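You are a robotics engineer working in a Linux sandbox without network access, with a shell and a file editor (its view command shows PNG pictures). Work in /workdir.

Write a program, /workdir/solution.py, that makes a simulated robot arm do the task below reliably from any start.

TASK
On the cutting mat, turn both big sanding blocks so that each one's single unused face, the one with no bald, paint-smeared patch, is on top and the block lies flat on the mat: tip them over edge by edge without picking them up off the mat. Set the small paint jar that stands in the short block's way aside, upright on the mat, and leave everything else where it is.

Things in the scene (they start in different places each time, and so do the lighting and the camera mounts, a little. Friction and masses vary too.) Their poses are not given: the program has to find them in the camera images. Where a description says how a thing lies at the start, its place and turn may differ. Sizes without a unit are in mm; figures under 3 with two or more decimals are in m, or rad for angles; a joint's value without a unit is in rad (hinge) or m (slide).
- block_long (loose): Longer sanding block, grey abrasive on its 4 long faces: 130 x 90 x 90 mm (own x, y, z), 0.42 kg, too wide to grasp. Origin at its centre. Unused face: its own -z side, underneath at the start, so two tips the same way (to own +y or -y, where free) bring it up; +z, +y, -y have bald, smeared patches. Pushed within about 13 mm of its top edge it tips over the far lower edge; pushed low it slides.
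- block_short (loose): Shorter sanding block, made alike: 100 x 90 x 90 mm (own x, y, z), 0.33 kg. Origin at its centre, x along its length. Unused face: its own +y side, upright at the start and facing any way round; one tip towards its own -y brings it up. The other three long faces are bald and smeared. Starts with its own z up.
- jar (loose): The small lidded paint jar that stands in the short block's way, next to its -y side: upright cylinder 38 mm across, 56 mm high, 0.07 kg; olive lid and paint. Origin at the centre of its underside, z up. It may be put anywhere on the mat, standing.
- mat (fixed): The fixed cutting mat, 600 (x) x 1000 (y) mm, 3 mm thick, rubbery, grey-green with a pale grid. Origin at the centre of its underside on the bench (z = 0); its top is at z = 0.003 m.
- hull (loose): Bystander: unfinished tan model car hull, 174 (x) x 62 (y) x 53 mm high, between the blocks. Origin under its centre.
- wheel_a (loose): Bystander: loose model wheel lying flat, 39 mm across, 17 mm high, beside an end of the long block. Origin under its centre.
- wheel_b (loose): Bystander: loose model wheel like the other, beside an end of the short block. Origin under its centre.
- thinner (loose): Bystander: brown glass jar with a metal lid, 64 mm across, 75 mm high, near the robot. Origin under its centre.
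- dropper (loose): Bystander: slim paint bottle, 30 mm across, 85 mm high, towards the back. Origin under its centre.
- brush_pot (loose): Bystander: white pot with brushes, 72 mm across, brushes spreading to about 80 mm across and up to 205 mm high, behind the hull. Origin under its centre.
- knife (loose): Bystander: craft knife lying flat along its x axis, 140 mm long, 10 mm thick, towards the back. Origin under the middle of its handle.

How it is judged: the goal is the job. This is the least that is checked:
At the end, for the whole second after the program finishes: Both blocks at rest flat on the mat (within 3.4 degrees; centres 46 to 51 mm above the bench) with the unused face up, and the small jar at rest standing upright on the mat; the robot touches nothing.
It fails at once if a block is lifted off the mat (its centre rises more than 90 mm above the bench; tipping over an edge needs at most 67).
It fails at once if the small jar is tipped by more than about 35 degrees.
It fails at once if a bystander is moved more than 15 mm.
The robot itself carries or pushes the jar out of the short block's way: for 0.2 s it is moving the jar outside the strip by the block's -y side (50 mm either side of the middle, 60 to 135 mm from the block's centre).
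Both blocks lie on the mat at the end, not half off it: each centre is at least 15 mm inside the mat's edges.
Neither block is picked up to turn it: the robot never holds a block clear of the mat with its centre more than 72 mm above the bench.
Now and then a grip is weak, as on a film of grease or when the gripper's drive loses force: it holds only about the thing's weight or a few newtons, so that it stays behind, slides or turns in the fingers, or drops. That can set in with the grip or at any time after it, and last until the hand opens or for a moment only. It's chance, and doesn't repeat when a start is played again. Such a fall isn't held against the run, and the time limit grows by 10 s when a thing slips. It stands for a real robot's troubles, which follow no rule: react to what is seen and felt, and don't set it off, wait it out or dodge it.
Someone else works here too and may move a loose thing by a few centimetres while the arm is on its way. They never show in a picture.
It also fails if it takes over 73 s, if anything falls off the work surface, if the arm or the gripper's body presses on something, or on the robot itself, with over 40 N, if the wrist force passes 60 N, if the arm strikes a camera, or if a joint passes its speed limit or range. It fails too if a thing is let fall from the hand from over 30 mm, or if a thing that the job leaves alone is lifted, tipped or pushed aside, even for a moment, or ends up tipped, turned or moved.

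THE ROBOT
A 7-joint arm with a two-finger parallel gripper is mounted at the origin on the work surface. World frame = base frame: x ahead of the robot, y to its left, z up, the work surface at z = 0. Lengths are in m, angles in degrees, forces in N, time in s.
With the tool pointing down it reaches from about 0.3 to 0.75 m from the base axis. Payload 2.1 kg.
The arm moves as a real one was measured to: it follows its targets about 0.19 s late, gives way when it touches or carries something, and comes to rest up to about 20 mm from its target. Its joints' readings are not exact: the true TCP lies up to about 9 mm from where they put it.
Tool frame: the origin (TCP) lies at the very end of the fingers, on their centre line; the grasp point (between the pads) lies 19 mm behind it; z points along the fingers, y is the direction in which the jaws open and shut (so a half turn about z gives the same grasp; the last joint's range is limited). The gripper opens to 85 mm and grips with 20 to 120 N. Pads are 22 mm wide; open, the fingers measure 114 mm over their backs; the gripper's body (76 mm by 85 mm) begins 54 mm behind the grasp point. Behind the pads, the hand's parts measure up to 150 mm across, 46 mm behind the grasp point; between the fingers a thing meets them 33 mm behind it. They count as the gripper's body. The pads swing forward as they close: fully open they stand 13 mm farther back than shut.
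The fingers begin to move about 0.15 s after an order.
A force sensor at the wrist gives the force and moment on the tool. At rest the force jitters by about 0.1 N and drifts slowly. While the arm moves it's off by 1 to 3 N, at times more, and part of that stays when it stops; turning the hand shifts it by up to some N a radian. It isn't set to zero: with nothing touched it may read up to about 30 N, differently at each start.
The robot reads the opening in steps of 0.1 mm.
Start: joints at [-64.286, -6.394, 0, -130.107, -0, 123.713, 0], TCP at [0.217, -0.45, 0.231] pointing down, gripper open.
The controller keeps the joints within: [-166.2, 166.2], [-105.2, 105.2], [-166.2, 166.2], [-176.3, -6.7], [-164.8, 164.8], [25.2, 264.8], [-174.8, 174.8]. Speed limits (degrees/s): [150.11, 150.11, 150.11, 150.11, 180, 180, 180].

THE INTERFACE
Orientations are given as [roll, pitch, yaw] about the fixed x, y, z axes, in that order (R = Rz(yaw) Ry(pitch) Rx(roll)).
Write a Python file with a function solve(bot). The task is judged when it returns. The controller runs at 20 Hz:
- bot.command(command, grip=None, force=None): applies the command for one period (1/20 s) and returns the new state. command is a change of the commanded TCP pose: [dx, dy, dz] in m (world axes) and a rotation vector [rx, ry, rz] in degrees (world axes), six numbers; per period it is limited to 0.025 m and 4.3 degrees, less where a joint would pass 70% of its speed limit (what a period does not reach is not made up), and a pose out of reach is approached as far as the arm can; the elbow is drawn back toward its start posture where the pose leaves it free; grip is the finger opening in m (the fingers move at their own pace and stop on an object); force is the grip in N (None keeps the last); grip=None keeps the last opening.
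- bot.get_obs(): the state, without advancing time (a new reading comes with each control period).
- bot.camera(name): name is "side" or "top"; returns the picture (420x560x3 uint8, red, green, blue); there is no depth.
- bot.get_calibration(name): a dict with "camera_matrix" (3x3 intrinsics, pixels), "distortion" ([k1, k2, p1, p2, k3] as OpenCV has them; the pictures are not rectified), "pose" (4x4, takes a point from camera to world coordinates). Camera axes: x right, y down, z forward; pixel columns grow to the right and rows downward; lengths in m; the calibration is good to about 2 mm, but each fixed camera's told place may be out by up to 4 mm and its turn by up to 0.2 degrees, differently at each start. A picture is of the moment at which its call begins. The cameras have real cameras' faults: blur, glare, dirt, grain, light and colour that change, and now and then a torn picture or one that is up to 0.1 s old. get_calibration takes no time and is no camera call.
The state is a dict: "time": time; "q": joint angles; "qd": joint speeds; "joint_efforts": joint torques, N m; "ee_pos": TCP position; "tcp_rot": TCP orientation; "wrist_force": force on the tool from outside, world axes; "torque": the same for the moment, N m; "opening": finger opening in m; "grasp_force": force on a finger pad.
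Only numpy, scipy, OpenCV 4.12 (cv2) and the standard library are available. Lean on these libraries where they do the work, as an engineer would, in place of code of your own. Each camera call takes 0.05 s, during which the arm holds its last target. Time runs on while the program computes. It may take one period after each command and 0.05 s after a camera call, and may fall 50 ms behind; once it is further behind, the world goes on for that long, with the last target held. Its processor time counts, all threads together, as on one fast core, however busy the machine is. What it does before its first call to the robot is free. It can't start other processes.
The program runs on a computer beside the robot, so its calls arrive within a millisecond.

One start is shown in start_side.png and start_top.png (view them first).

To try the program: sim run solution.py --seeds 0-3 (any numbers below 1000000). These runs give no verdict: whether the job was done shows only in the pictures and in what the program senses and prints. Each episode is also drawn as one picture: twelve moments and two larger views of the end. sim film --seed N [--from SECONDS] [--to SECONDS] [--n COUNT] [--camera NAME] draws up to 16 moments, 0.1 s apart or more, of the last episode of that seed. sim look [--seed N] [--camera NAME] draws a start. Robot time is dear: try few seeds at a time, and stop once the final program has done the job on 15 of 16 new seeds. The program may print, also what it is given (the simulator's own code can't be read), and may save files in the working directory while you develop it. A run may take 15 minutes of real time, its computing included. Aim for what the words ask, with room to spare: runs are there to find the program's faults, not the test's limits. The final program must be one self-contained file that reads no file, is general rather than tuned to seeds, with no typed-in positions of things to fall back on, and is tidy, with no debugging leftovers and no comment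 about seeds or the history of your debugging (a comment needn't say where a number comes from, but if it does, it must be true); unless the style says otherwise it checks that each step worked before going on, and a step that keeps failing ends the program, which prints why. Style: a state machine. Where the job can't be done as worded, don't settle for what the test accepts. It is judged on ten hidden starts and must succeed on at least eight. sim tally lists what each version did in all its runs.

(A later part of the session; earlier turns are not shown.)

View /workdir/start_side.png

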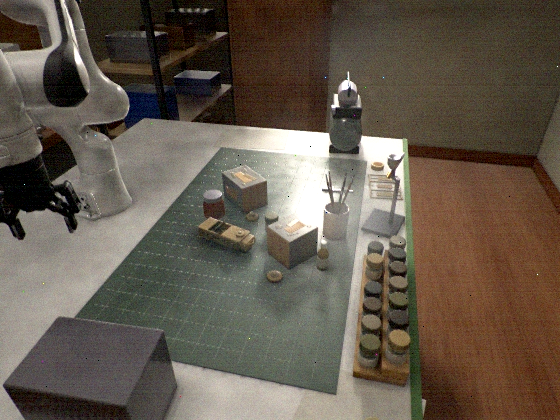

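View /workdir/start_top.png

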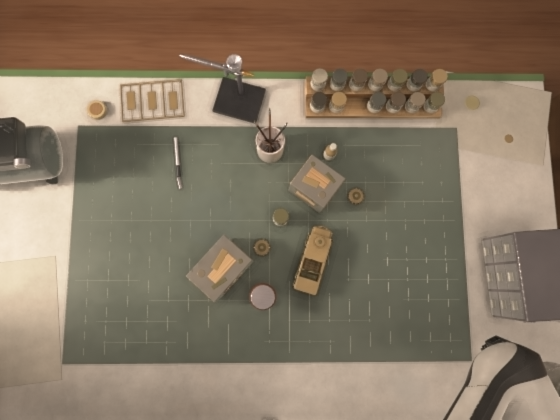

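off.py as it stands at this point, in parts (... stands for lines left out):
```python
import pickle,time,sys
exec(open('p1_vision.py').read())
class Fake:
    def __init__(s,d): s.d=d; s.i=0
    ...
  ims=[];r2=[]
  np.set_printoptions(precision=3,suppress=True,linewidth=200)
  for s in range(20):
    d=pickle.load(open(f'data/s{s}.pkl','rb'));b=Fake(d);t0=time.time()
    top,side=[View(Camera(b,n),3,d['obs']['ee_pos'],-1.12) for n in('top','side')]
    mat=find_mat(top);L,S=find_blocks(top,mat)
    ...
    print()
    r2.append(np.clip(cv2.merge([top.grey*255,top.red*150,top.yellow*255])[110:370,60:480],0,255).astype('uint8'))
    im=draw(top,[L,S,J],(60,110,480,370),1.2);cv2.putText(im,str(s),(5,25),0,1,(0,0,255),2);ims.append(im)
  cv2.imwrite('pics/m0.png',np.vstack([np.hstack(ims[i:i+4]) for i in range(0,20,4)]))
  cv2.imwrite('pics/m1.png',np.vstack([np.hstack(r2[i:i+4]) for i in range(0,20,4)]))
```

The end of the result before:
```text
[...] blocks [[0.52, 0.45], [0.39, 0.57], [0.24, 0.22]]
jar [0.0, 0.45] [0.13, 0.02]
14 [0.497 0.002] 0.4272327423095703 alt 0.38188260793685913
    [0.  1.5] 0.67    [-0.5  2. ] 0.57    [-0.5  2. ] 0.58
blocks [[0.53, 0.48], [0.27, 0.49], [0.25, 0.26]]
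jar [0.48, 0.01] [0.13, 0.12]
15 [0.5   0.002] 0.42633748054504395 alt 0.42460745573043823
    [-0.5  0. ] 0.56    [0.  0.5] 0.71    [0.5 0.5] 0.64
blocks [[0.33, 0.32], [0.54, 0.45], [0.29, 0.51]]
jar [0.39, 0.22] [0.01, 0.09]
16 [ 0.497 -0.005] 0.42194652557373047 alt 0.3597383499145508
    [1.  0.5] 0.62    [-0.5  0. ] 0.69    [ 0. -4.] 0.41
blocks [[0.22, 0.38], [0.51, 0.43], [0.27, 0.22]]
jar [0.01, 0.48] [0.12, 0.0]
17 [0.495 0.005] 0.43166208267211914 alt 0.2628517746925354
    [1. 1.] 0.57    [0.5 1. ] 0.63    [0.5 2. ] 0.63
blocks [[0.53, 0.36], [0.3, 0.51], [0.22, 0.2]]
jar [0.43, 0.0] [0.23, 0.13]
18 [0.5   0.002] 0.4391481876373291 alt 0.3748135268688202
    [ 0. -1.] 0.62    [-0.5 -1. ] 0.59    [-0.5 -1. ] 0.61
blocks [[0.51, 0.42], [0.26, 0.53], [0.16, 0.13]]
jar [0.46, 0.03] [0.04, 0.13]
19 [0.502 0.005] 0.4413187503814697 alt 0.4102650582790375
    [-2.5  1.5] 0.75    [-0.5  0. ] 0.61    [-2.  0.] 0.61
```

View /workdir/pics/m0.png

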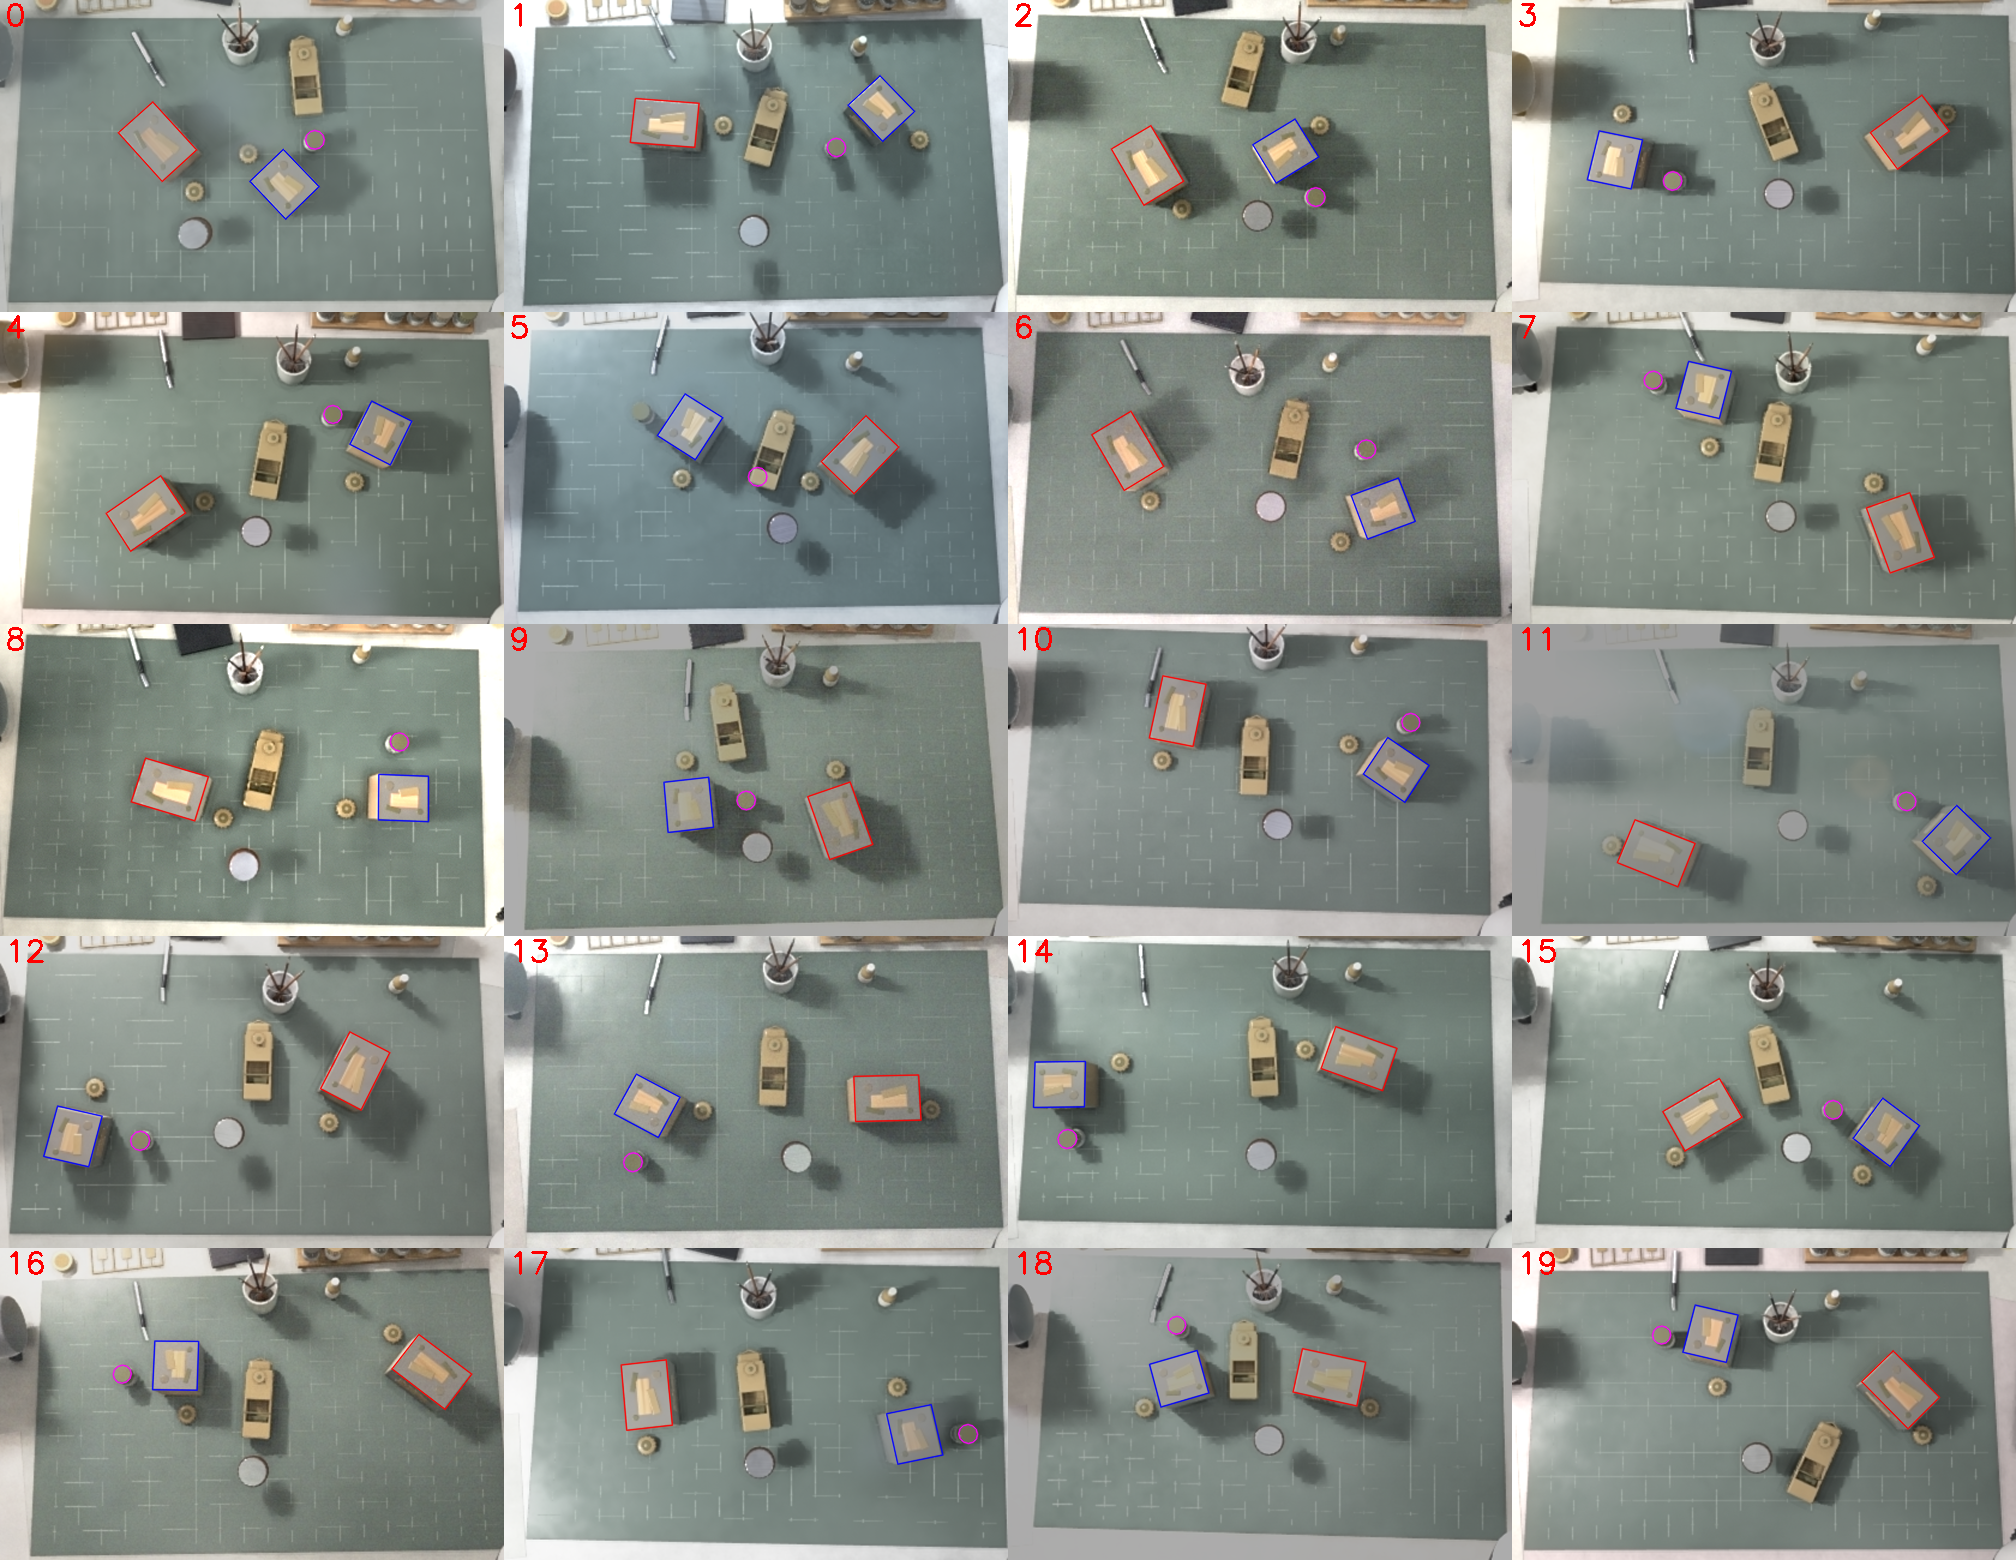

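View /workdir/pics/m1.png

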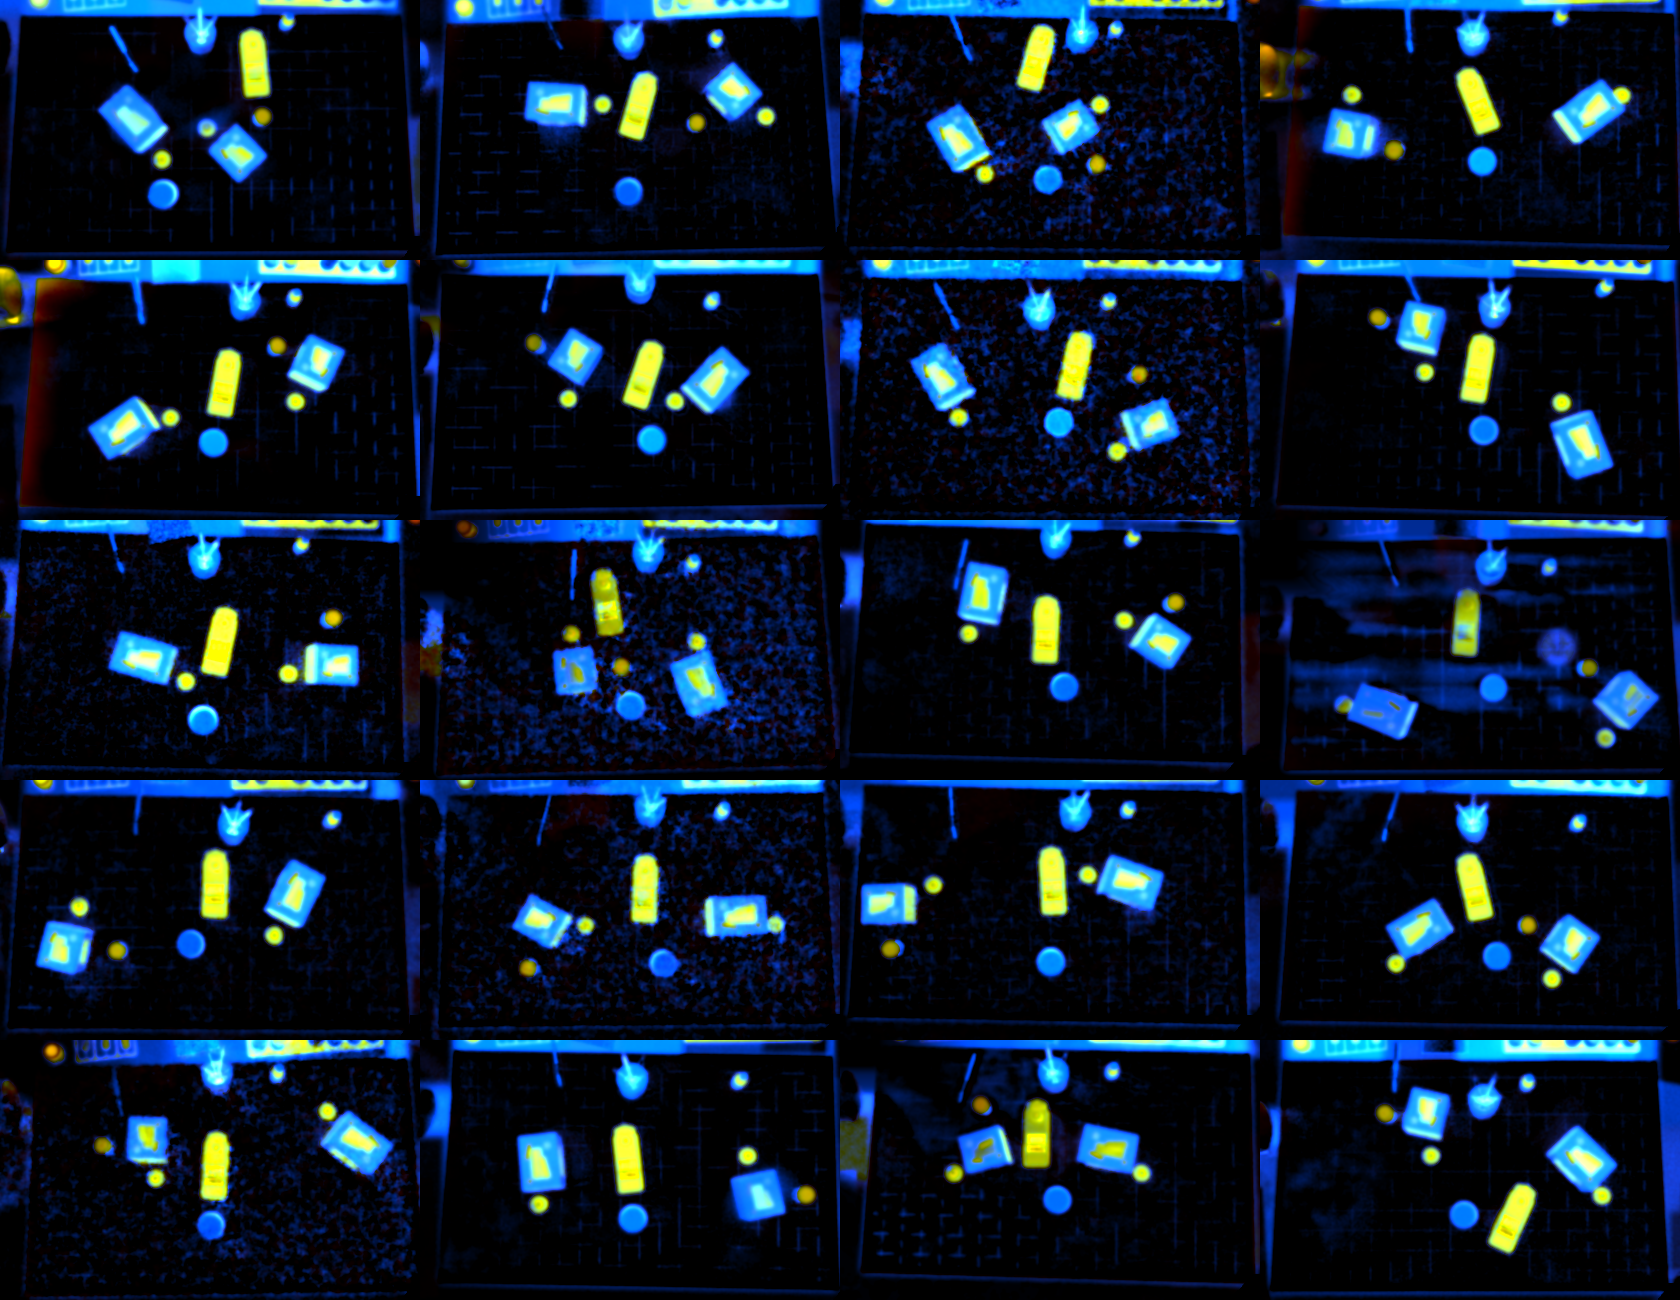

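```bash
cd /workdir; python3 - <<'E'
import re
s=open('p1_vision.py').read()
s=re.sub(r"    print\('(blocks|jar)'.*\n","",s)
s=s.replace("outside[..., View.YELLOW].mean(1)","outside[..., View.YELLOW].max(1)")
s=s.replace("    side_shift: np.ndarray = field(default_factory=lambda: np.zeros(2))\n","")
s=s.replace("from dataclasses import dataclass, field","from dataclasses import dataclass, replace\nfrom enum import Enum, auto")
s=s.replace("def outline_match(self, shape, poses, gap, shift=(0.0, 0.0)):","def outline_match(self, shape, poses, gap, shift=(0.0, 0.0), clear=None):")
s=s.replace('''        n = len(shape.corners)
        ring,''','''        clear = self.clear if clear is None else clear
        n = len(shape.corners)
        ring,''')
s=s.replace('''            clear = self.sample(self.clear, point)
''','''            in_view = self.sample(clear, point)
''').replace("across * clear[..., None], seen + clear","across * in_view[..., None], seen + in_view")
s=s.replace('''        return unit(self.pose[2] + np.pi / 2)
''','''        return unit(self.pose[2] + np.pi / 2)

    def advanced(self, distance):
        return replace(self, pose=self.pose + at(distance * self.ahead, 0.0))

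    def reversed(self):
        return replace(self, pose=self.pose + [0, 0, np.pi])

    def footprint(self):
        return placed(self.shape.corners, self.pose)

    def lane(self):
        """The corners of the ground that a block's remaining tips will cover."""
        end = self.advanced(SIDE * self.tips_left)
        return np.vstack([end.footprint()[:2], self.footprint()[1::-1]])
''')
s=s.replace('''

class Failure(Exception):
    """The job cannot go on."""
''','''
# The hand, and how it is used.
PAD_HALF_WIDTH = 0.011
JAR_OPENING, PUSH_OPENING = 0.078, 0.045
GRIP_FORCE = 30.0
GRASP_Z = 0.021           # low on the jar, so that closing fingers slide it and do not tilt it
CARRY_LIFT = 0.012
OVER_THINGS_Z, OVER_POT_Z = 0.135, 0.25
PUSH_DEPTH = 0.010        # of the fingertips below a block's top edge
PUSH_GAP = 0.018          # between the fingers and a block's face as they come down behind it
RELEASE_TILT = np.radians(57)     # a block is past its balance at 45 degrees
REACH = (0.29, 0.75)

MAX_TRIES = 4


class Failure(Exception):
    """The job cannot go on."""


class Setback(Exception):
    """A step did not work; the arm backs off, looks again and retries."""
''')
s+='''

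def align_camera(view, things):
    """Shift a camera's picture coordinates so that it agrees on where the things are."""
    shifts = lattice(span(5, 0.5), span(5, 0.5))
    total = sum(view.outline_match(thing.shape, np.tile(thing.pose, (len(shifts), 1)), 1.3, shifts)[0]
                for thing in things)
    view.camera.projection[:2] += np.outer(shifts[total.argmax()], view.camera.projection[2])


def change_near(thing, before, now):
    """How far the thing's outline has faded where it was and grown nearby, between two views."""
    poses = thing.pose + lattice(span(0.048, 0.004), span(0.048, 0.004), [0.0])
    clear = before.clear * now.clear
    old, share = before.outline_match(thing.shape, poses, 1.5, clear=clear)
    gain = (now.outline_match(thing.shape, poses, 1.5, clear=clear)[0] - old) * np.minimum(2 * share, 1)
    return gain.max() - gain[len(poses) // 2]


def wear(top, block):
    """How much yellower than the rest the yellowest part of a block's top face is."""
    points = lattice(span(0.036, 0.003), span(0.030, 0.003))
    yellow = top.sample_top(top.yellow, block.shape, points, block.pose[None])
    return np.percentile(yellow, 93) - np.percentile(yellow, 30)


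# ---------------------------------------------------------------------------------- planning

def without_specks(mask, area):
    _, labels, stats, _ = cv2.connectedComponentsWithStats(mask.astype(np.uint8))
    return (stats[:, cv2.CC_STAT_AREA] * CELL ** 2 >= area)[labels] & (labels > 0)


def distance_plan(mask, polygons=()):
    """Plan view of the signed distance from the marked cells and the polygons."""
    taken = mask.astype(np.uint8)
    for polygon in polygons:
        cells = np.rint((polygon - GRID_ORIGIN) / CELL).astype(np.int32)
        cv2.fillConvexPoly(taken, np.ascontiguousarray(cells[:, ::-1]), 1)
    outside = cv2.distanceTransform(1 - taken, cv2.DIST_L2, 3)
    return CELL * (outside - cv2.distanceTransform(taken, cv2.DIST_L2, 3))


def shortfall(room, wanted):
    """A cost that is 0 with the wanted room, 1 with none, and grows quickly on overlap."""
    return (np.maximum(wanted - room, 0) / wanted) ** 2


def out_of_reach(xy):
    radius = np.linalg.norm(xy, axis=-1)
    return shortfall(np.minimum(radius - REACH[0], REACH[1] - radius) + 0.03, 0.04)


def rectangle(half_x, half_y):
    return lattice(np.linspace(-half_x, half_x, 3), np.linspace(-half_y, half_y, 9))


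class Bystanders:
    """Plan views of what must be left alone: all of it, and what may be as tall as a block."""

    def __init__(self, mat):
        self.mat = mat
        self.on_mat = inside_mat(mat, GRID_XY) > 0.008
        self.all = np.zeros(GRID_SHAPE, bool)
        self.tall = np.zeros(GRID_SHAPE, bool)
        self.pot = None

    def update(self, top, things):
        """Redraw the places that neither the arm nor one of the things hides."""
        hidden = np.max([top.silhouette(thing) for thing in things] + [1 - top.clear], axis=0)
        shown = 1 - cv2.dilate(hidden, np.ones((7, 7), np.uint8))
        light = np.clip(top.colour[..., View.LIGHT] * 15, 0, 255).astype(np.uint8)
        ridge = cv2.absdiff(light, cv2.medianBlur(light, 13)) > 5
        slim = cv2.morphologyEx(ridge.astype(np.uint8), cv2.MORPH_OPEN, np.ones((3, 3), np.uint8))
        solid = (cv2.blur(top.red, (3, 3)) > 0.5) | ((slim > 0) & (top.red > 0.15))
        solid = solid * shown
        low = without_specks((top.plan(solid, MAT_Z) > 0.5) & self.on_mat, 2e-4)
        self.all = np.where(top.plan(shown, MAT_Z) > 0.5, low, self.all)

        # The tan things (hull and wheels) and the thin knife are all well below a block's top.
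        level = BLOCK_TOP - 0.01
        grey = (top.plan(solid * top.grey, level) > 0.6) & self.on_mat
        tall = cv2.morphologyEx(grey.astype(np.uint8), cv2.MORPH_OPEN, disc(0.0075))
        self.tall = np.where(top.plan(shown, level) > 0.5, cv2.dilate(tall, disc(0.004)) > 0, self.tall)
        # Of the two wide grey things, the thinner stands near the robot and the pot far from it.
        wide = peaks(disc_mean(self.tall, POT_RADIUS), 2, 0.08)
        self.pot = max(wide, key=np.linalg.norm)

    def from_pot(self, xy):
        """Room between the brushes and a hand at these points, however it is turned."""
        return np.linalg.norm(xy - self.pot, axis=-1) - 0.05 - 0.075


def finger_poses(block, travel):
    """The hand's poses with its fingers `travel` beyond a block's near face."""
    offset = np.atleast_1d(travel) - SIDE / 2 - PAD_HALF_WIDTH
    return at(block.xy + offset[:, None] * block.ahead, block.pose[2] + np.pi / 2)


def lane_room(block, bystanders, others):
    """The room left at points all over the ground that a block is to be tipped across."""
    half = block.shape.corners[0, 0]
    points = lattice(np.linspace(-half, half, 14), SIDE / 2 + np.arange(0, SIDE * block.tips_left, 0.005))
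    room = distance_plan(bystanders.all, [other.footprint() for other in others])
    return read_plan(room, placed(points, block.pose)).reshape(14, -1)


def tipping_cost(block, bystanders, other):
    """How cramped a block's remaining tips are, for the block and for the hand."""
    lane = shortfall(lane_room(block, bystanders, [other]), 0.015)
    end = block.advanced(SIDE * block.tips_left)
    edge = shortfall(inside_mat(bystanders.mat, end.xy) - 0.015, 0.04)
    hand = finger_poses(block, [-PUSH_GAP, 0.04, SIDE * block.tips_left])
    fingers = placed(rectangle(PAD_HALF_WIDTH, PUSH_OPENING / 2 + 0.012), hand[0])
    behind = read_plan(distance_plan(bystanders.tall, [other.footprint()]), fingers).min()
    return (lane.sum() / 10 + 3 * edge + shortfall(behind, 0.012) + out_of_reach(hand[:, :2]).max()
            + shortfall(bystanders.from_pot(hand[:, :2]).min() + 0.04, 0.05))


def plan_tips(long_block, short_block, bystanders):
    """The blocks still to be turned, in the best order, each facing the way it is to go."""
    ways = [long_block, long_block.reversed()] if long_block.tips_left == 2 else [long_block]
    orders = [order for way in ways for order in ((short_block, way), (way, short_block))]

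    def cost(order):
        first, second = order
        first_done = first.advanced(SIDE * first.tips_left)
        total = sum(tipping_cost(block, bystanders, other)
                    for block, other in ((first, second), (second, first_done)) if block.tips_left)
        return total + (0.2 if first is not short_block and first.tips_left == 2 else 0)
    return [block for block in min(orders, key=cost) if block.tips_left]


@dataclass
class Carry:
    yaw: float
    spot: np.ndarray
    lift: float


def plan_carry(jar, blocks, lanes, bystanders):
    """How to hold the jar and where to stand it.

    The best carry is short, skims the mat and runs along the jaws' axis, so that the pads
    lead the jar by their faces. Where it is walled in, it is lifted over the walls.
    """
    footprints = [block.footprint() for block in blocks]
    low, tall = (distance_plan(mask, footprints) for mask in (bystanders.all, bystanders.tall))
    fingers = rectangle(0.014, JAR_OPENING / 2 + 0.016)
    hand = np.vstack([rectangle(0.020, 0.075), rectangle(0.038, 0.043)])

    def hand_cost(poses):
        room = np.minimum(read_plan(low, placed(fingers, poses)).min(-1),
                          read_plan(tall, placed(hand, poses)).min(-1))
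        return 4 * shortfall(room, 0.018) + shortfall(bystanders.from_pot(poses[..., :2]) + 0.02, 0.04)

    heading, distance = lattice(np.radians(np.arange(0, 360, 10)), np.arange(0.05, 0.26, 0.02)).T
    spots = jar.xy + distance[:, None] * unit(heading)
    gap = read_plan(distance_plan(bystanders.all, footprints + lanes), spots) - JAR_RADIUS
    spot_cost = (6 * shortfall(gap, 0.045) + 6 * shortfall(inside_mat(bystanders.mat, spots) - JAR_RADIUS, 0.04)
                 + 6 * out_of_reach(spots) + 2 * distance)
    best = np.argsort(spot_cost)[:80]
    heading, spots, spot_cost = heading[best], spots[best], spot_cost[best]

    options = []
    for yaw in np.radians(np.arange(0, 180, 10)):
        costs = hand_cost(at(np.linspace(jar.xy, spots, 7), yaw))
        skim = costs[1:-1].max(0) + 1.2 * np.cos(heading - yaw) ** 2
        total = spot_cost + costs[0] + costs[-1] + np.minimum(skim, 3.0)
        i = total.argmin()
        options.append((total[i], Carry(yaw, spots[i], CARRY_LIFT if skim[i] < 3.0 else BLOCK_TOP + 0.015)))
    return min(options, key=lambda option: option[0])[1]


def plan_viewpoint(cameras, things, bystanders, start, then):
    """A place for the hand, on its way from `start` to `then`, that leaves the things in view."""
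    around = np.vstack([[0, 0], unit(np.arange(8) * np.pi / 4)])
    points = np.vstack([at(thing.xy + (0.04 + np.linalg.norm(thing.shape.corners[0])) * around,
                           thing.shape.height) for thing in things])
    pixels = [camera.project(points)[:, None] for camera in cameras]

    def cost(xy):
        total = np.linalg.norm(xy - start) + np.linalg.norm(xy - then)
        for camera, targets, weight in zip(cameras, pixels, (1.0, 0.02)):
            centres, radii = camera.arm_circles(at(xy, OVER_THINGS_Z), np.arctan2(xy[1], xy[0]))
            total += weight * np.any(np.linalg.norm(targets - centres, axis=-1) < radii + 3, axis=1).sum()
        return total
    radius, bearing = lattice(np.arange(0.32, 0.63, 0.06), np.radians(span(64, 8))).T
    places = radius[:, None] * unit(bearing)
    return min(places[(bystanders.from_pot(places) > 0.04) & (np.abs(places[:, 1]) < 0.43)], key=cost)


# --------------------------------------------------------------------------------------- arm

class Arm:
    """Leads the downward-pointing tool along paths, correcting for its sag and joint friction."""
    PERIOD = 0.05
    LAG_PERIODS = 4
    GAIN, TRIM_GAIN = 0.9, 3.5
    TURN_SPEED = np.radians(72)

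    def __init__(self, bot):
        self.bot = bot
        self.state = bot.get_obs()
        self.sent, self.sent_rotation = self.position, self.rotation
        self.goal, self.yaw = self.position, np.radians(self.state["tcp_rot"][2])
        self.recent = deque([(self.goal, self.yaw)] * self.LAG_PERIODS, self.LAG_PERIODS)
        self.forces = deque([self.force], 4)
        self.trim, self.turn_trim = np.zeros(3), np.zeros(3)
        self.opening = JAR_OPENING

    @property
    def position(self):
        return np.array(self.state["ee_pos"])

    @property
    def rotation(self):
        return Rotation.from_euler("xyz", self.state["tcp_rot"], degrees=True)

    @property
    def force(self):
        return np.array(self.state["wrist_force"])

    def tare(self):
        return np.mean(self.forces, axis=0)

    @staticmethod
    def pointing_down(yaw):
        return Rotation.from_euler("xyz", [np.pi, 0, yaw])

    def step(self, goal, yaw=None):
        """One period towards `goal`. Errors are taken against the goal that is due by now."""
        self.goal, self.yaw = goal, self.yaw if yaw is None else yaw
        due, due_yaw = self.recent[0]
        self.recent.append((self.goal, self.yaw))
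        error = np.clip(due - self.position, -0.015, 0.015)
        self.trim = np.clip(self.trim + self.TRIM_GAIN * self.PERIOD * error, -0.03, 0.03)
        turn_error = (self.pointing_down(due_yaw) * self.rotation.inv()).as_rotvec()
        self.turn_trim = np.clip(self.turn_trim + self.PERIOD * turn_error, -0.1, 0.1)

        move = goal + self.GAIN * error + self.trim - self.sent
        move *= 0.024 / max(np.linalg.norm(move), 0.024)
        wanted = Rotation.from_rotvec(self.turn_trim) * self.pointing_down(self.yaw)
        turn = (wanted * self.sent_rotation.inv()).as_rotvec(degrees=True)
        turn *= 4.2 / max(np.linalg.norm(turn), 4.2)
        self.sent = self.sent + move
        self.sent_rotation = Rotation.from_rotvec(turn, degrees=True) * self.sent_rotation
        self.state = self.bot.command([*move, *turn], self.opening, GRIP_FORCE)
        self.forces.append(self.force)

    def stop(self):
        """Give up the rest of a path and stay where the tool is."""
        self.goal = self.position
        self.recent.extend([(self.goal, self.yaw)] * self.LAG_PERIODS)

    def hold(self, seconds):
        for _ in range(round(seconds / self.PERIOD)):
            self.step(self.goal)

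    def follow(self, path, speed, yaw=None, limit=15.0, settle=None, watch=None):
        """Follow a polyline from the present goal, and wait to be within `settle` of its end.

        A force change of more than `limit` stops the arm; `watch` is called every period.
        """
        path = np.vstack([self.goal, path])
        length = np.r_[0, np.cumsum(np.linalg.norm(np.diff(path, axis=0), axis=1) + 1e-9)]
        first_yaw, turn = self.yaw, 0.0 if yaw is None else yaw - self.yaw
        cruise = int(max(length[-1] / speed, abs(turn) / self.TURN_SPEED) / self.PERIOD) + 1
        pace = np.convolve(np.ones(cruise), np.ones(7 if speed > 0.2 else 4))
        shares = np.cumsum(pace) / pace.sum()
        waiting = 0 if settle is None else 20
        unloaded = self.tare()
        for index, share in enumerate(np.r_[shares, np.ones(waiting)]):
            previous = self.position
            goal = np.array([np.interp(share * length[-1], length, axis) for axis in path.T])
            self.step(goal, first_yaw + share * turn)
            if np.linalg.norm(self.force - unloaded) > limit:
                self.stop()
                raise Setback("the hand met something")
            if watch:
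                watch()
            if (index >= len(shares) and np.linalg.norm(self.position - goal) < settle
                    and np.linalg.norm(self.position - previous) < settle / 3):
                return
        if waiting and np.linalg.norm(self.position - self.goal) > 0.012:
            raise Setback("the hand did not get to its place")

    def go_to_height(self, z, speed, **options):
        self.follow([at(self.goal[:2], z)], speed, **options)

    def feel(self, direction, distance, speed, threshold):
        """Creep on until something pushes back; where the tool then was, or None."""
        start, unloaded = self.goal, self.tare()
        for _ in range(int(distance / speed / self.PERIOD) + 3 * self.LAG_PERIODS):
            self.step(self.goal + direction * speed * self.PERIOD)
            if (unloaded - self.force) @ direction > threshold:
                return self.position
            if (self.position - start) @ direction > distance:
                break
        return None

    def travel(self, xy, z, bystanders, yaw=None, settle=0.004):
        """Swing about the base, above everything on the way, to a new place.

        `yaw` counts modulo a half turn; without one, the last joint stays as it is.
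        """
        ends = np.array([self.goal[:2], xy])
        bearings = np.arctan2(ends[:, 1], ends[:, 0])
        way = np.linspace(*np.linalg.norm(ends, axis=1), 12)[:, None] * unit(np.linspace(*bearings, 12))
        pot_room = bystanders.from_pot(way)
        near_pot = pot_room.min() < min(0.03, pot_room[0] - 0.005, pot_room[-1] - 0.005)
        height = OVER_POT_Z if near_pot else OVER_THINGS_Z
        if self.goal[2] < height - 0.01:
            self.go_to_height(height, 0.2)
        if yaw is None:
            yaw = self.yaw + bearings[1] - bearings[0]
        else:
            choices = bearings[1] + wrap(yaw - bearings[1], np.pi) + np.array([-np.pi, 0, np.pi])
            choices = choices[np.abs(choices - bearings[1]) < np.radians(135)]
            yaw = choices[np.abs(choices - self.yaw).argmin()]
        path = at(way, np.linspace(self.goal[2], height, len(way)))
        self.follow(np.vstack([path, at(xy, z)]), 0.33, yaw, settle=settle)


# ----------------------------------------------------------------------------- state machine

class State(Enum):
    SURVEY = auto()
    CHOOSE = auto()
    REACH_JAR = auto()
    GRASP_JAR = auto()
    CARRY_JAR = auto()
    FEEL_TOP = auto()
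    GET_BEHIND = auto()
    TIP = auto()
    BACK_OFF = auto()
    LOOK = auto()
    FINAL_CHECK = auto()
    DONE = auto()


class Job:
    """Each state is the method of the same name, and returns the next state."""

    def __init__(self, bot):
        self.arm = Arm(bot)
        self.cameras = [Camera(bot, "top"), Camera(bot, "side")]
        self.views = None             # from the last full look
        self.bystanders = None
        self.long = self.short = self.jar = None
        self.queue = []               # the blocks still to be turned
        self.target = None            # the thing in work
        self.carry = None
        self.jar_aside = False
        self.top_z = None             # the arm's reading with the fingertips on the block's top
        self.pushed = False           # the target has been pushed since it was last seen
        self.tries = Counter()

    def run(self):
        state = State.SURVEY
        while state is not State.DONE:
            try:
                state = getattr(self, state.name.lower())()
            except Setback as setback:
                self.report(f"{state.name}: {setback}")
                self.count_try(state.name, f"{state.name} keeps failing: {setback}")
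                state = State.SURVEY if state is State.SURVEY else State.BACK_OFF

    def report(self, text):
        print(f"{self.arm.bot.get_obs()['time']:5.1f} s  {text}")

    def count_try(self, key, complaint):
        self.tries[key] += 1
        if self.tries[key] > MAX_TRIES:
            raise Failure(complaint)

    @property
    def things(self):
        return [self.long, self.short, self.jar]

    def take_views(self, *counts):
        return [View(camera, count, self.arm.position, self.arm.yaw)
                for camera, count in zip(self.cameras, counts)]

    def check_unmoved(self, thing):
        """A last glance past the hand, in case somebody has moved the thing meanwhile."""
        glance = View(self.cameras[1], 4, self.arm.position, self.arm.yaw)
        if change_near(thing, self.views[1], glance) > MOVED_CHANGE:
            self.tries["glance", thing.name] += 1
            if self.tries["glance", thing.name] <= 2:
                raise Setback(f"the {thing.name} seems to have moved")

    def survey(self):
        self.views = top, side = self.take_views(8, 4)
        mat = find_mat(top)
        self.long, self.short = find_blocks(top, mat)
        self.jar = find_jar(top, self.short)
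        align_camera(side, [self.long, self.short])
        self.bystanders = Bystanders(mat)
        self.bystanders.update(top, self.things)
        return State.CHOOSE

    def choose(self):
        self.queue = plan_tips(self.long, self.short, self.bystanders)
        if not self.queue:
            return State.FINAL_CHECK
        self.long = next((block for block in self.queue if block.name == self.long.name), self.long)
        lanes = [block.lane() for block in self.queue]
        jar_gap = read_plan(distance_plan(np.zeros(GRID_SHAPE), lanes), self.jar.xy) - JAR_RADIUS
        if not self.jar_aside or jar_gap < 0.012:
            self.target = self.jar
            self.count_try("jar", "the jar cannot be got out of the way")
            self.carry = plan_carry(self.jar, [self.long, self.short], lanes, self.bystanders)
            return State.REACH_JAR
        self.target = block = self.queue[0]
        self.count_try((block.name, block.tips_left), f"the {block.name} will not tip")
        return State.FEEL_TOP

    def reach_jar(self):
        self.arm.opening = JAR_OPENING
        self.arm.travel(self.jar.xy, BLOCK_TOP + 0.015, self.bystanders, self.carry.yaw, settle=0.003)
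        self.check_unmoved(self.jar)
        self.arm.go_to_height(GRASP_Z, 0.07, limit=6.0, settle=0.0015)
        return State.GRASP_JAR

    def check_held(self):
        if abs(self.arm.state["opening"] - 2 * JAR_RADIUS) > 0.006:
            self.arm.stop()
            raise Setback("the jar is not squarely between the pads")

    def grasp_jar(self):
        arm = self.arm
        # Closing in small steps centres the jar gently.
        while arm.opening > 2 * JAR_RADIUS - 0.012:
            arm.opening -= 0.003
            arm.hold(arm.PERIOD)
        arm.hold(0.3)
        self.check_held()
        return State.CARRY_JAR

    def carry_jar(self):
        arm, carry = self.arm, self.carry
        try:
            arm.go_to_height(GRASP_Z + carry.lift, 0.08, settle=0.004, watch=self.check_held)
            arm.follow([at(carry.spot, arm.goal[2])], 0.11, limit=8.0, settle=0.003, watch=self.check_held)
            if carry.lift > CARRY_LIFT:
                arm.go_to_height(GRASP_Z + CARRY_LIFT, 0.08, limit=6.0, settle=0.003)
        finally:
            self.jar.pose[:2] = arm.position[:2]
        arm.feel(DOWN, CARRY_LIFT + 0.005, 0.02, 2.0)
        arm.stop()
        self.jar_aside = True
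        return State.BACK_OFF

    def feel_top(self):
        arm, block = self.arm, self.target
        arm.opening = PUSH_OPENING
        arm.travel(block.xy - 0.01 * block.ahead, BLOCK_TOP + 0.016, self.bystanders,
                   block.pose[2] + np.pi / 2, settle=0.003)
        touch = arm.feel(DOWN, 0.034, 0.028, 3.0)
        arm.stop()
        if touch is None:
            raise Setback(f"the top of the {block.name} is not where it was seen")
        self.top_z = touch[2]
        return State.GET_BEHIND

    def get_behind(self):
        arm, block = self.arm, self.target
        arm.go_to_height(self.top_z + 0.015, 0.1, limit=40.0, settle=0.008)
        arm.follow([at(finger_poses(block, -PUSH_GAP)[0, :2], arm.goal[2])], 0.15, settle=0.003)
        self.check_unmoved(block)
        arm.go_to_height(self.top_z - PUSH_DEPTH, 0.05, limit=5.0, settle=0.0015)
        return State.TIP

    def tip(self):
        arm, block = self.arm, self.target
        ahead = at(block.ahead, 0.0)
        self.pushed = True
        touch = arm.feel(ahead, PUSH_GAP + 0.014, 0.025, 1.2)
        if touch is None:
            touch = arm.position
        height = SIDE - PUSH_DEPTH
        pivot = at(touch[:2] + SIDE * block.ahead, self.top_z - SIDE)
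        tilt = np.linspace(0.08, RELEASE_TILT, 20)[:, None]
        arc = (pivot + ahead * (height * np.sin(tilt) - SIDE * np.cos(tilt))
               - DOWN * (height * np.cos(tilt) + SIDE * np.sin(tilt)))
        arm.follow(arc, 0.075, limit=22.0)
        arm.hold(0.2)
        return State.BACK_OFF

    def back_off(self):
        arm = self.arm
        if self.target is self.jar and arm.opening < JAR_OPENING:
            arm.opening = JAR_OPENING
            arm.hold(0.5)
        arm.go_to_height(max(arm.goal[2], OVER_THINGS_Z), 0.15, limit=45.0)
        return State.LOOK

    def look(self):
        """Move out of the cameras' way and find the things again."""
        arm, target = self.arm, self.target
        wanted = [target, target.advanced(SIDE)] if self.pushed else [target]
        upcoming = [block for block in self.queue if block.tips_left > (self.pushed and block is target)]
        wanted += upcoming[:1] if upcoming else self.things
        then = upcoming[0].xy if upcoming else arm.goal[:2]
        place = plan_viewpoint(self.cameras, wanted, self.bystanders, arm.goal[:2], then)
        arm.travel(place, OVER_THINGS_Z, self.bystanders, settle=0.012)
        self.views = top, _ = self.take_views(5, 4)
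        for thing in self.things:
            self.find_again(top, thing)
        self.bystanders.update(top, self.things)
        return State.CHOOSE

    def find_again(self, top, thing):
        """Update a thing's pose if it is in view, and count its tip if it has gone over."""
        pushed = self.pushed and thing is self.target
        guess = thing.advanced(0.6 * SIDE) if pushed else thing
        if thing is not self.target and top.outline_match(thing.shape, guess.pose[None], 1.0)[1][0] < 0.95:
            return
        if thing is self.jar:
            pose, match = fit_jar(top, thing.shape, guess.xy, 0.07)
        else:
            pose, match = fit_block(top, thing.shape, guess.pose, 0.075 if pushed else 0.055, 0.36)
        if match < MIN_MATCH:
            if thing is self.target:
                raise Setback(f"cannot make out the {thing.name}")
            return
        if pushed:
            self.pushed = False
            tipped = (pose[:2] - thing.xy) @ thing.ahead > 0.7 * SIDE
            thing.tips_left -= int(tipped)
            self.report(f"the {thing.name} " + ("went over" if tipped else "did not go over"))
        thing.pose = pose

    def final_check(self):
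        top = self.views[0]
        for block in (self.long, self.short):
            if wear(top, block) > WORN_CONTRAST:
                raise Failure(f"the {block.name} shows a worn face on top")
        for thing in self.things:
            if inside_mat(self.bystanders.mat, thing.xy) < 0.02:
                raise Failure(f"the {thing.name} is too near the mat's edge")
        self.report("both unused faces are up and the jar stands aside")
        return State.DONE


def solve(bot):
    try:
        Job(bot).run()
    except Failure as failure:
        print(f"Stopped: {failure}")
'''
s=s.replace("from collections import deque","from collections import Counter, deque").replace("import permutations, product","import permutations")
s=s.replace("has not found its thing\n","has not found its thing\nMOVED_CHANGE = 0.25       # of change_near, above which a thing counts as moved\nWORN_CONTRAST = 0.2       # of wear, above which a face counts as worn\n")
s=s.replace("MAX_TRIES = 4","DOWN = np.array([0.0, 0.0, -1.0])\n\nMAX_TRIES = 4")
s=s.replace('raise Failure("cannot make out','raise Setback("cannot make out')
open('solution.py','w').write(s)
E
cat > off.py <<'E'
import pickle,time,sys,glob
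from solution import *
class Fake:
    def __init__(s,d): s.d=d; s.i=0
    def get_calibration(s,n): return s.d[n+'_cal']
    def get_obs(s): return s.d['obs']
    def camera(s,n): s.i+=1; return s.d[n][s.i%len(s.d[n])]
def px(p): return np.rint(((np.array(GRID_SHAPE)-1)-(p-GRID_ORIGIN)/CELL)[...,::-1]).astype('int32')
def drawplan(j,img):
    top=j.views[0]
    im=top.plan(np.clip(img*130./np.median(img[130:350,90:450]),0,255).astype('uint8'),MAT_Z)[::-1,::-1,::-1].copy()
    for m,c in((j.bystanders.all,(0,255,255)),(j.bystanders.tall,(0,0,255))):
        cv2.drawContours(im,cv2.findContours(m[::-1,::-1].astype('uint8'),1,1)[0],-1,c)
    cv2.circle(im,px(j.bystanders.pot).tolist(),20,(255,0,255))
    for t in j.things: cv2.polylines(im,[px(t.footprint())],True,(255,0,0))
    for b in j.queue: cv2.polylines(im,[px(b.lane())],True,(255,255,255))
    c=j.carry
    cv2.circle(im,px(c.spot).tolist(),8,(0,255,0) if c.lift<.05 else (0,0,255),2)
    for p in (j.jar.xy,c.spot): cv2.polylines(im,[px(placed(np.array([[1,1],[-1,1],[-1,-1],[1,-1]])*[.02,.075],at(p,c.yaw)))],True,(0,255,0))
    return im[25:300,45:475]
if __name__=='__main__':
  ims=[]
  np.set_printoptions(precision=3,suppress=True,linewidth=200)
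  a=int(sys.argv[1]);
  for s in range(a,a+20):
    d=pickle.load(open(f'data/s{s}.pkl','rb'));j=Job(Fake(d));t0=time.time()
    j.survey();t1=time.time();j.choose();t2=time.time()
    L,S=j.long,j.short;B=j.bystanders
    print(s,'%.2f %.2f'%(t1-t0,t2-t1),[b.name[0] for b in j.queue],'cost L %.2f rev %.2f S %.2f'%(tipping_cost(L,B,S),tipping_cost(L.reversed(),B,S),tipping_cost(S,B,L)),'room',np.array([lane_room(L,B,[]).min(),lane_room(S,B,[]).min()]),'wear %.2f %.2f'%(wear(j.views[0],L),wear(j.views[0],S)),'jar %.2f'%fit_jar(j.views[0],j.jar.shape,j.jar.xy,.005)[1])
    im=drawplan(j,np.mean(d['top'],0)).copy();cv2.putText(im,str(s),(5,25),0,1,(0,0,255),2);ims.append(im)
  cv2.imwrite('pics/m0.png',np.vstack([np.hstack(ims[i:i+4]) for i in range(0,20,4)]))
E
python3 off.py 0
```

View /workdir/pics/m0.png

```text
0 0.60 0.09 ['s', 'l'] cost L 0.00 rev 0.06 S 0.00 room [0.033 0.017] wear 0.38 0.53 jar 0.50
1 0.52 0.09 ['s', 'l'] cost L 0.00 rev 0.00 S 0.00 room [0.05  0.067] wear 0.64 0.79 jar 0.45
2 0.53 0.09 ['s', 'l'] cost L 0.00 rev 9.26 S 0.00 room [0.034 0.03 ] wear 0.64 0.71 jar 0.51
3 0.51 0.09 ['s', 'l'] cost L 0.00 rev 0.00 S 0.00 room [0.024 0.064] wear 0.63 0.54 jar 0.57
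4 0.51 0.09 ['s', 'l'] cost L 0.00 rev 0.00 S 0.00 room [0.068 0.038] wear 0.74 0.73 jar 0.49
5 0.53 0.10 ['s', 'l'] cost L 0.00 rev 29.48 S 0.00 room [0.058 0.021] wear 0.58 0.57 jar 0.39
6 0.54 0.10 ['s', 'l'] cost L 0.00 rev 0.00 S 0.00 room [0.016 0.056] wear 0.60 0.67 jar 0.46
7 0.53 0.09 ['s', 'l'] cost L 0.00 rev 0.22 S 0.10 room [0.031 0.034] wear 0.72 0.62 jar 0.45
8 0.53 0.09 ['s', 'l'] cost L 0.00 rev 0.00 S 0.00 room [0.026 0.021] wear 0.70 0.70 jar 0.41
9 0.52 0.09 ['s', 'l'] cost L 0.00 rev 33.21 S 0.01 room [0.014 0.012] wear 0.46 0.37 jar 0.53
10 0.51 0.09 ['s', 'l'] cost L 2.16 rev 84.16 S 0.00 room [-0.007  0.036] wear 0.54 0.67 jar 0.46
11 0.52 0.10 ['s', 'l'] cost L 0.00 rev 9.74 S 0.00 room [0.026 0.078] wear 0.24 0.32 jar 0.39
12 0.53 0.10 ['s', 'l'] cost L 0.00 rev 67.98 S 0.00 room [0.034 0.041] wear 0.61 0.64 jar 0.43
13 0.52 0.09 ['s', 'l'] cost L 0.00 rev 0.00 S 0.00 room [0.034 0.072] wear 0.61 0.72 jar 0.41
14 0.52 0.09 ['s', 'l'] cost L 0.00 rev 6.86 S 0.00 room [0.026 0.086] wear 0.69 0.61 jar 0.50
15 0.51 0.09 ['s', 'l'] cost L 0.00 rev 0.00 S 0.00 room [0.038 0.047] wear 0.53 0.69 jar 0.48
16 0.53 0.10 ['s', 'l'] cost L 0.00 rev 0.83 S 0.00 room [0.071 0.047] wear 0.73 0.56 jar 0.39
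17 0.51 0.09 ['s', 'l'] cost L 0.00 rev 86.08 S 0.00 room [0.015 0.034] wear 0.56 0.41 jar 0.49
18 0.51 0.09 ['s', 'l'] cost L 1.90 rev 6.48 S 0.00 room [-0.008  0.041] wear 0.56 0.35 jar 0.43
19 0.50 0.09 ['s', 'l'] cost L 0.00 rev 68.00 S 1.73 room [0.047 0.003] wear 0.75 0.69 jar 0.46
```

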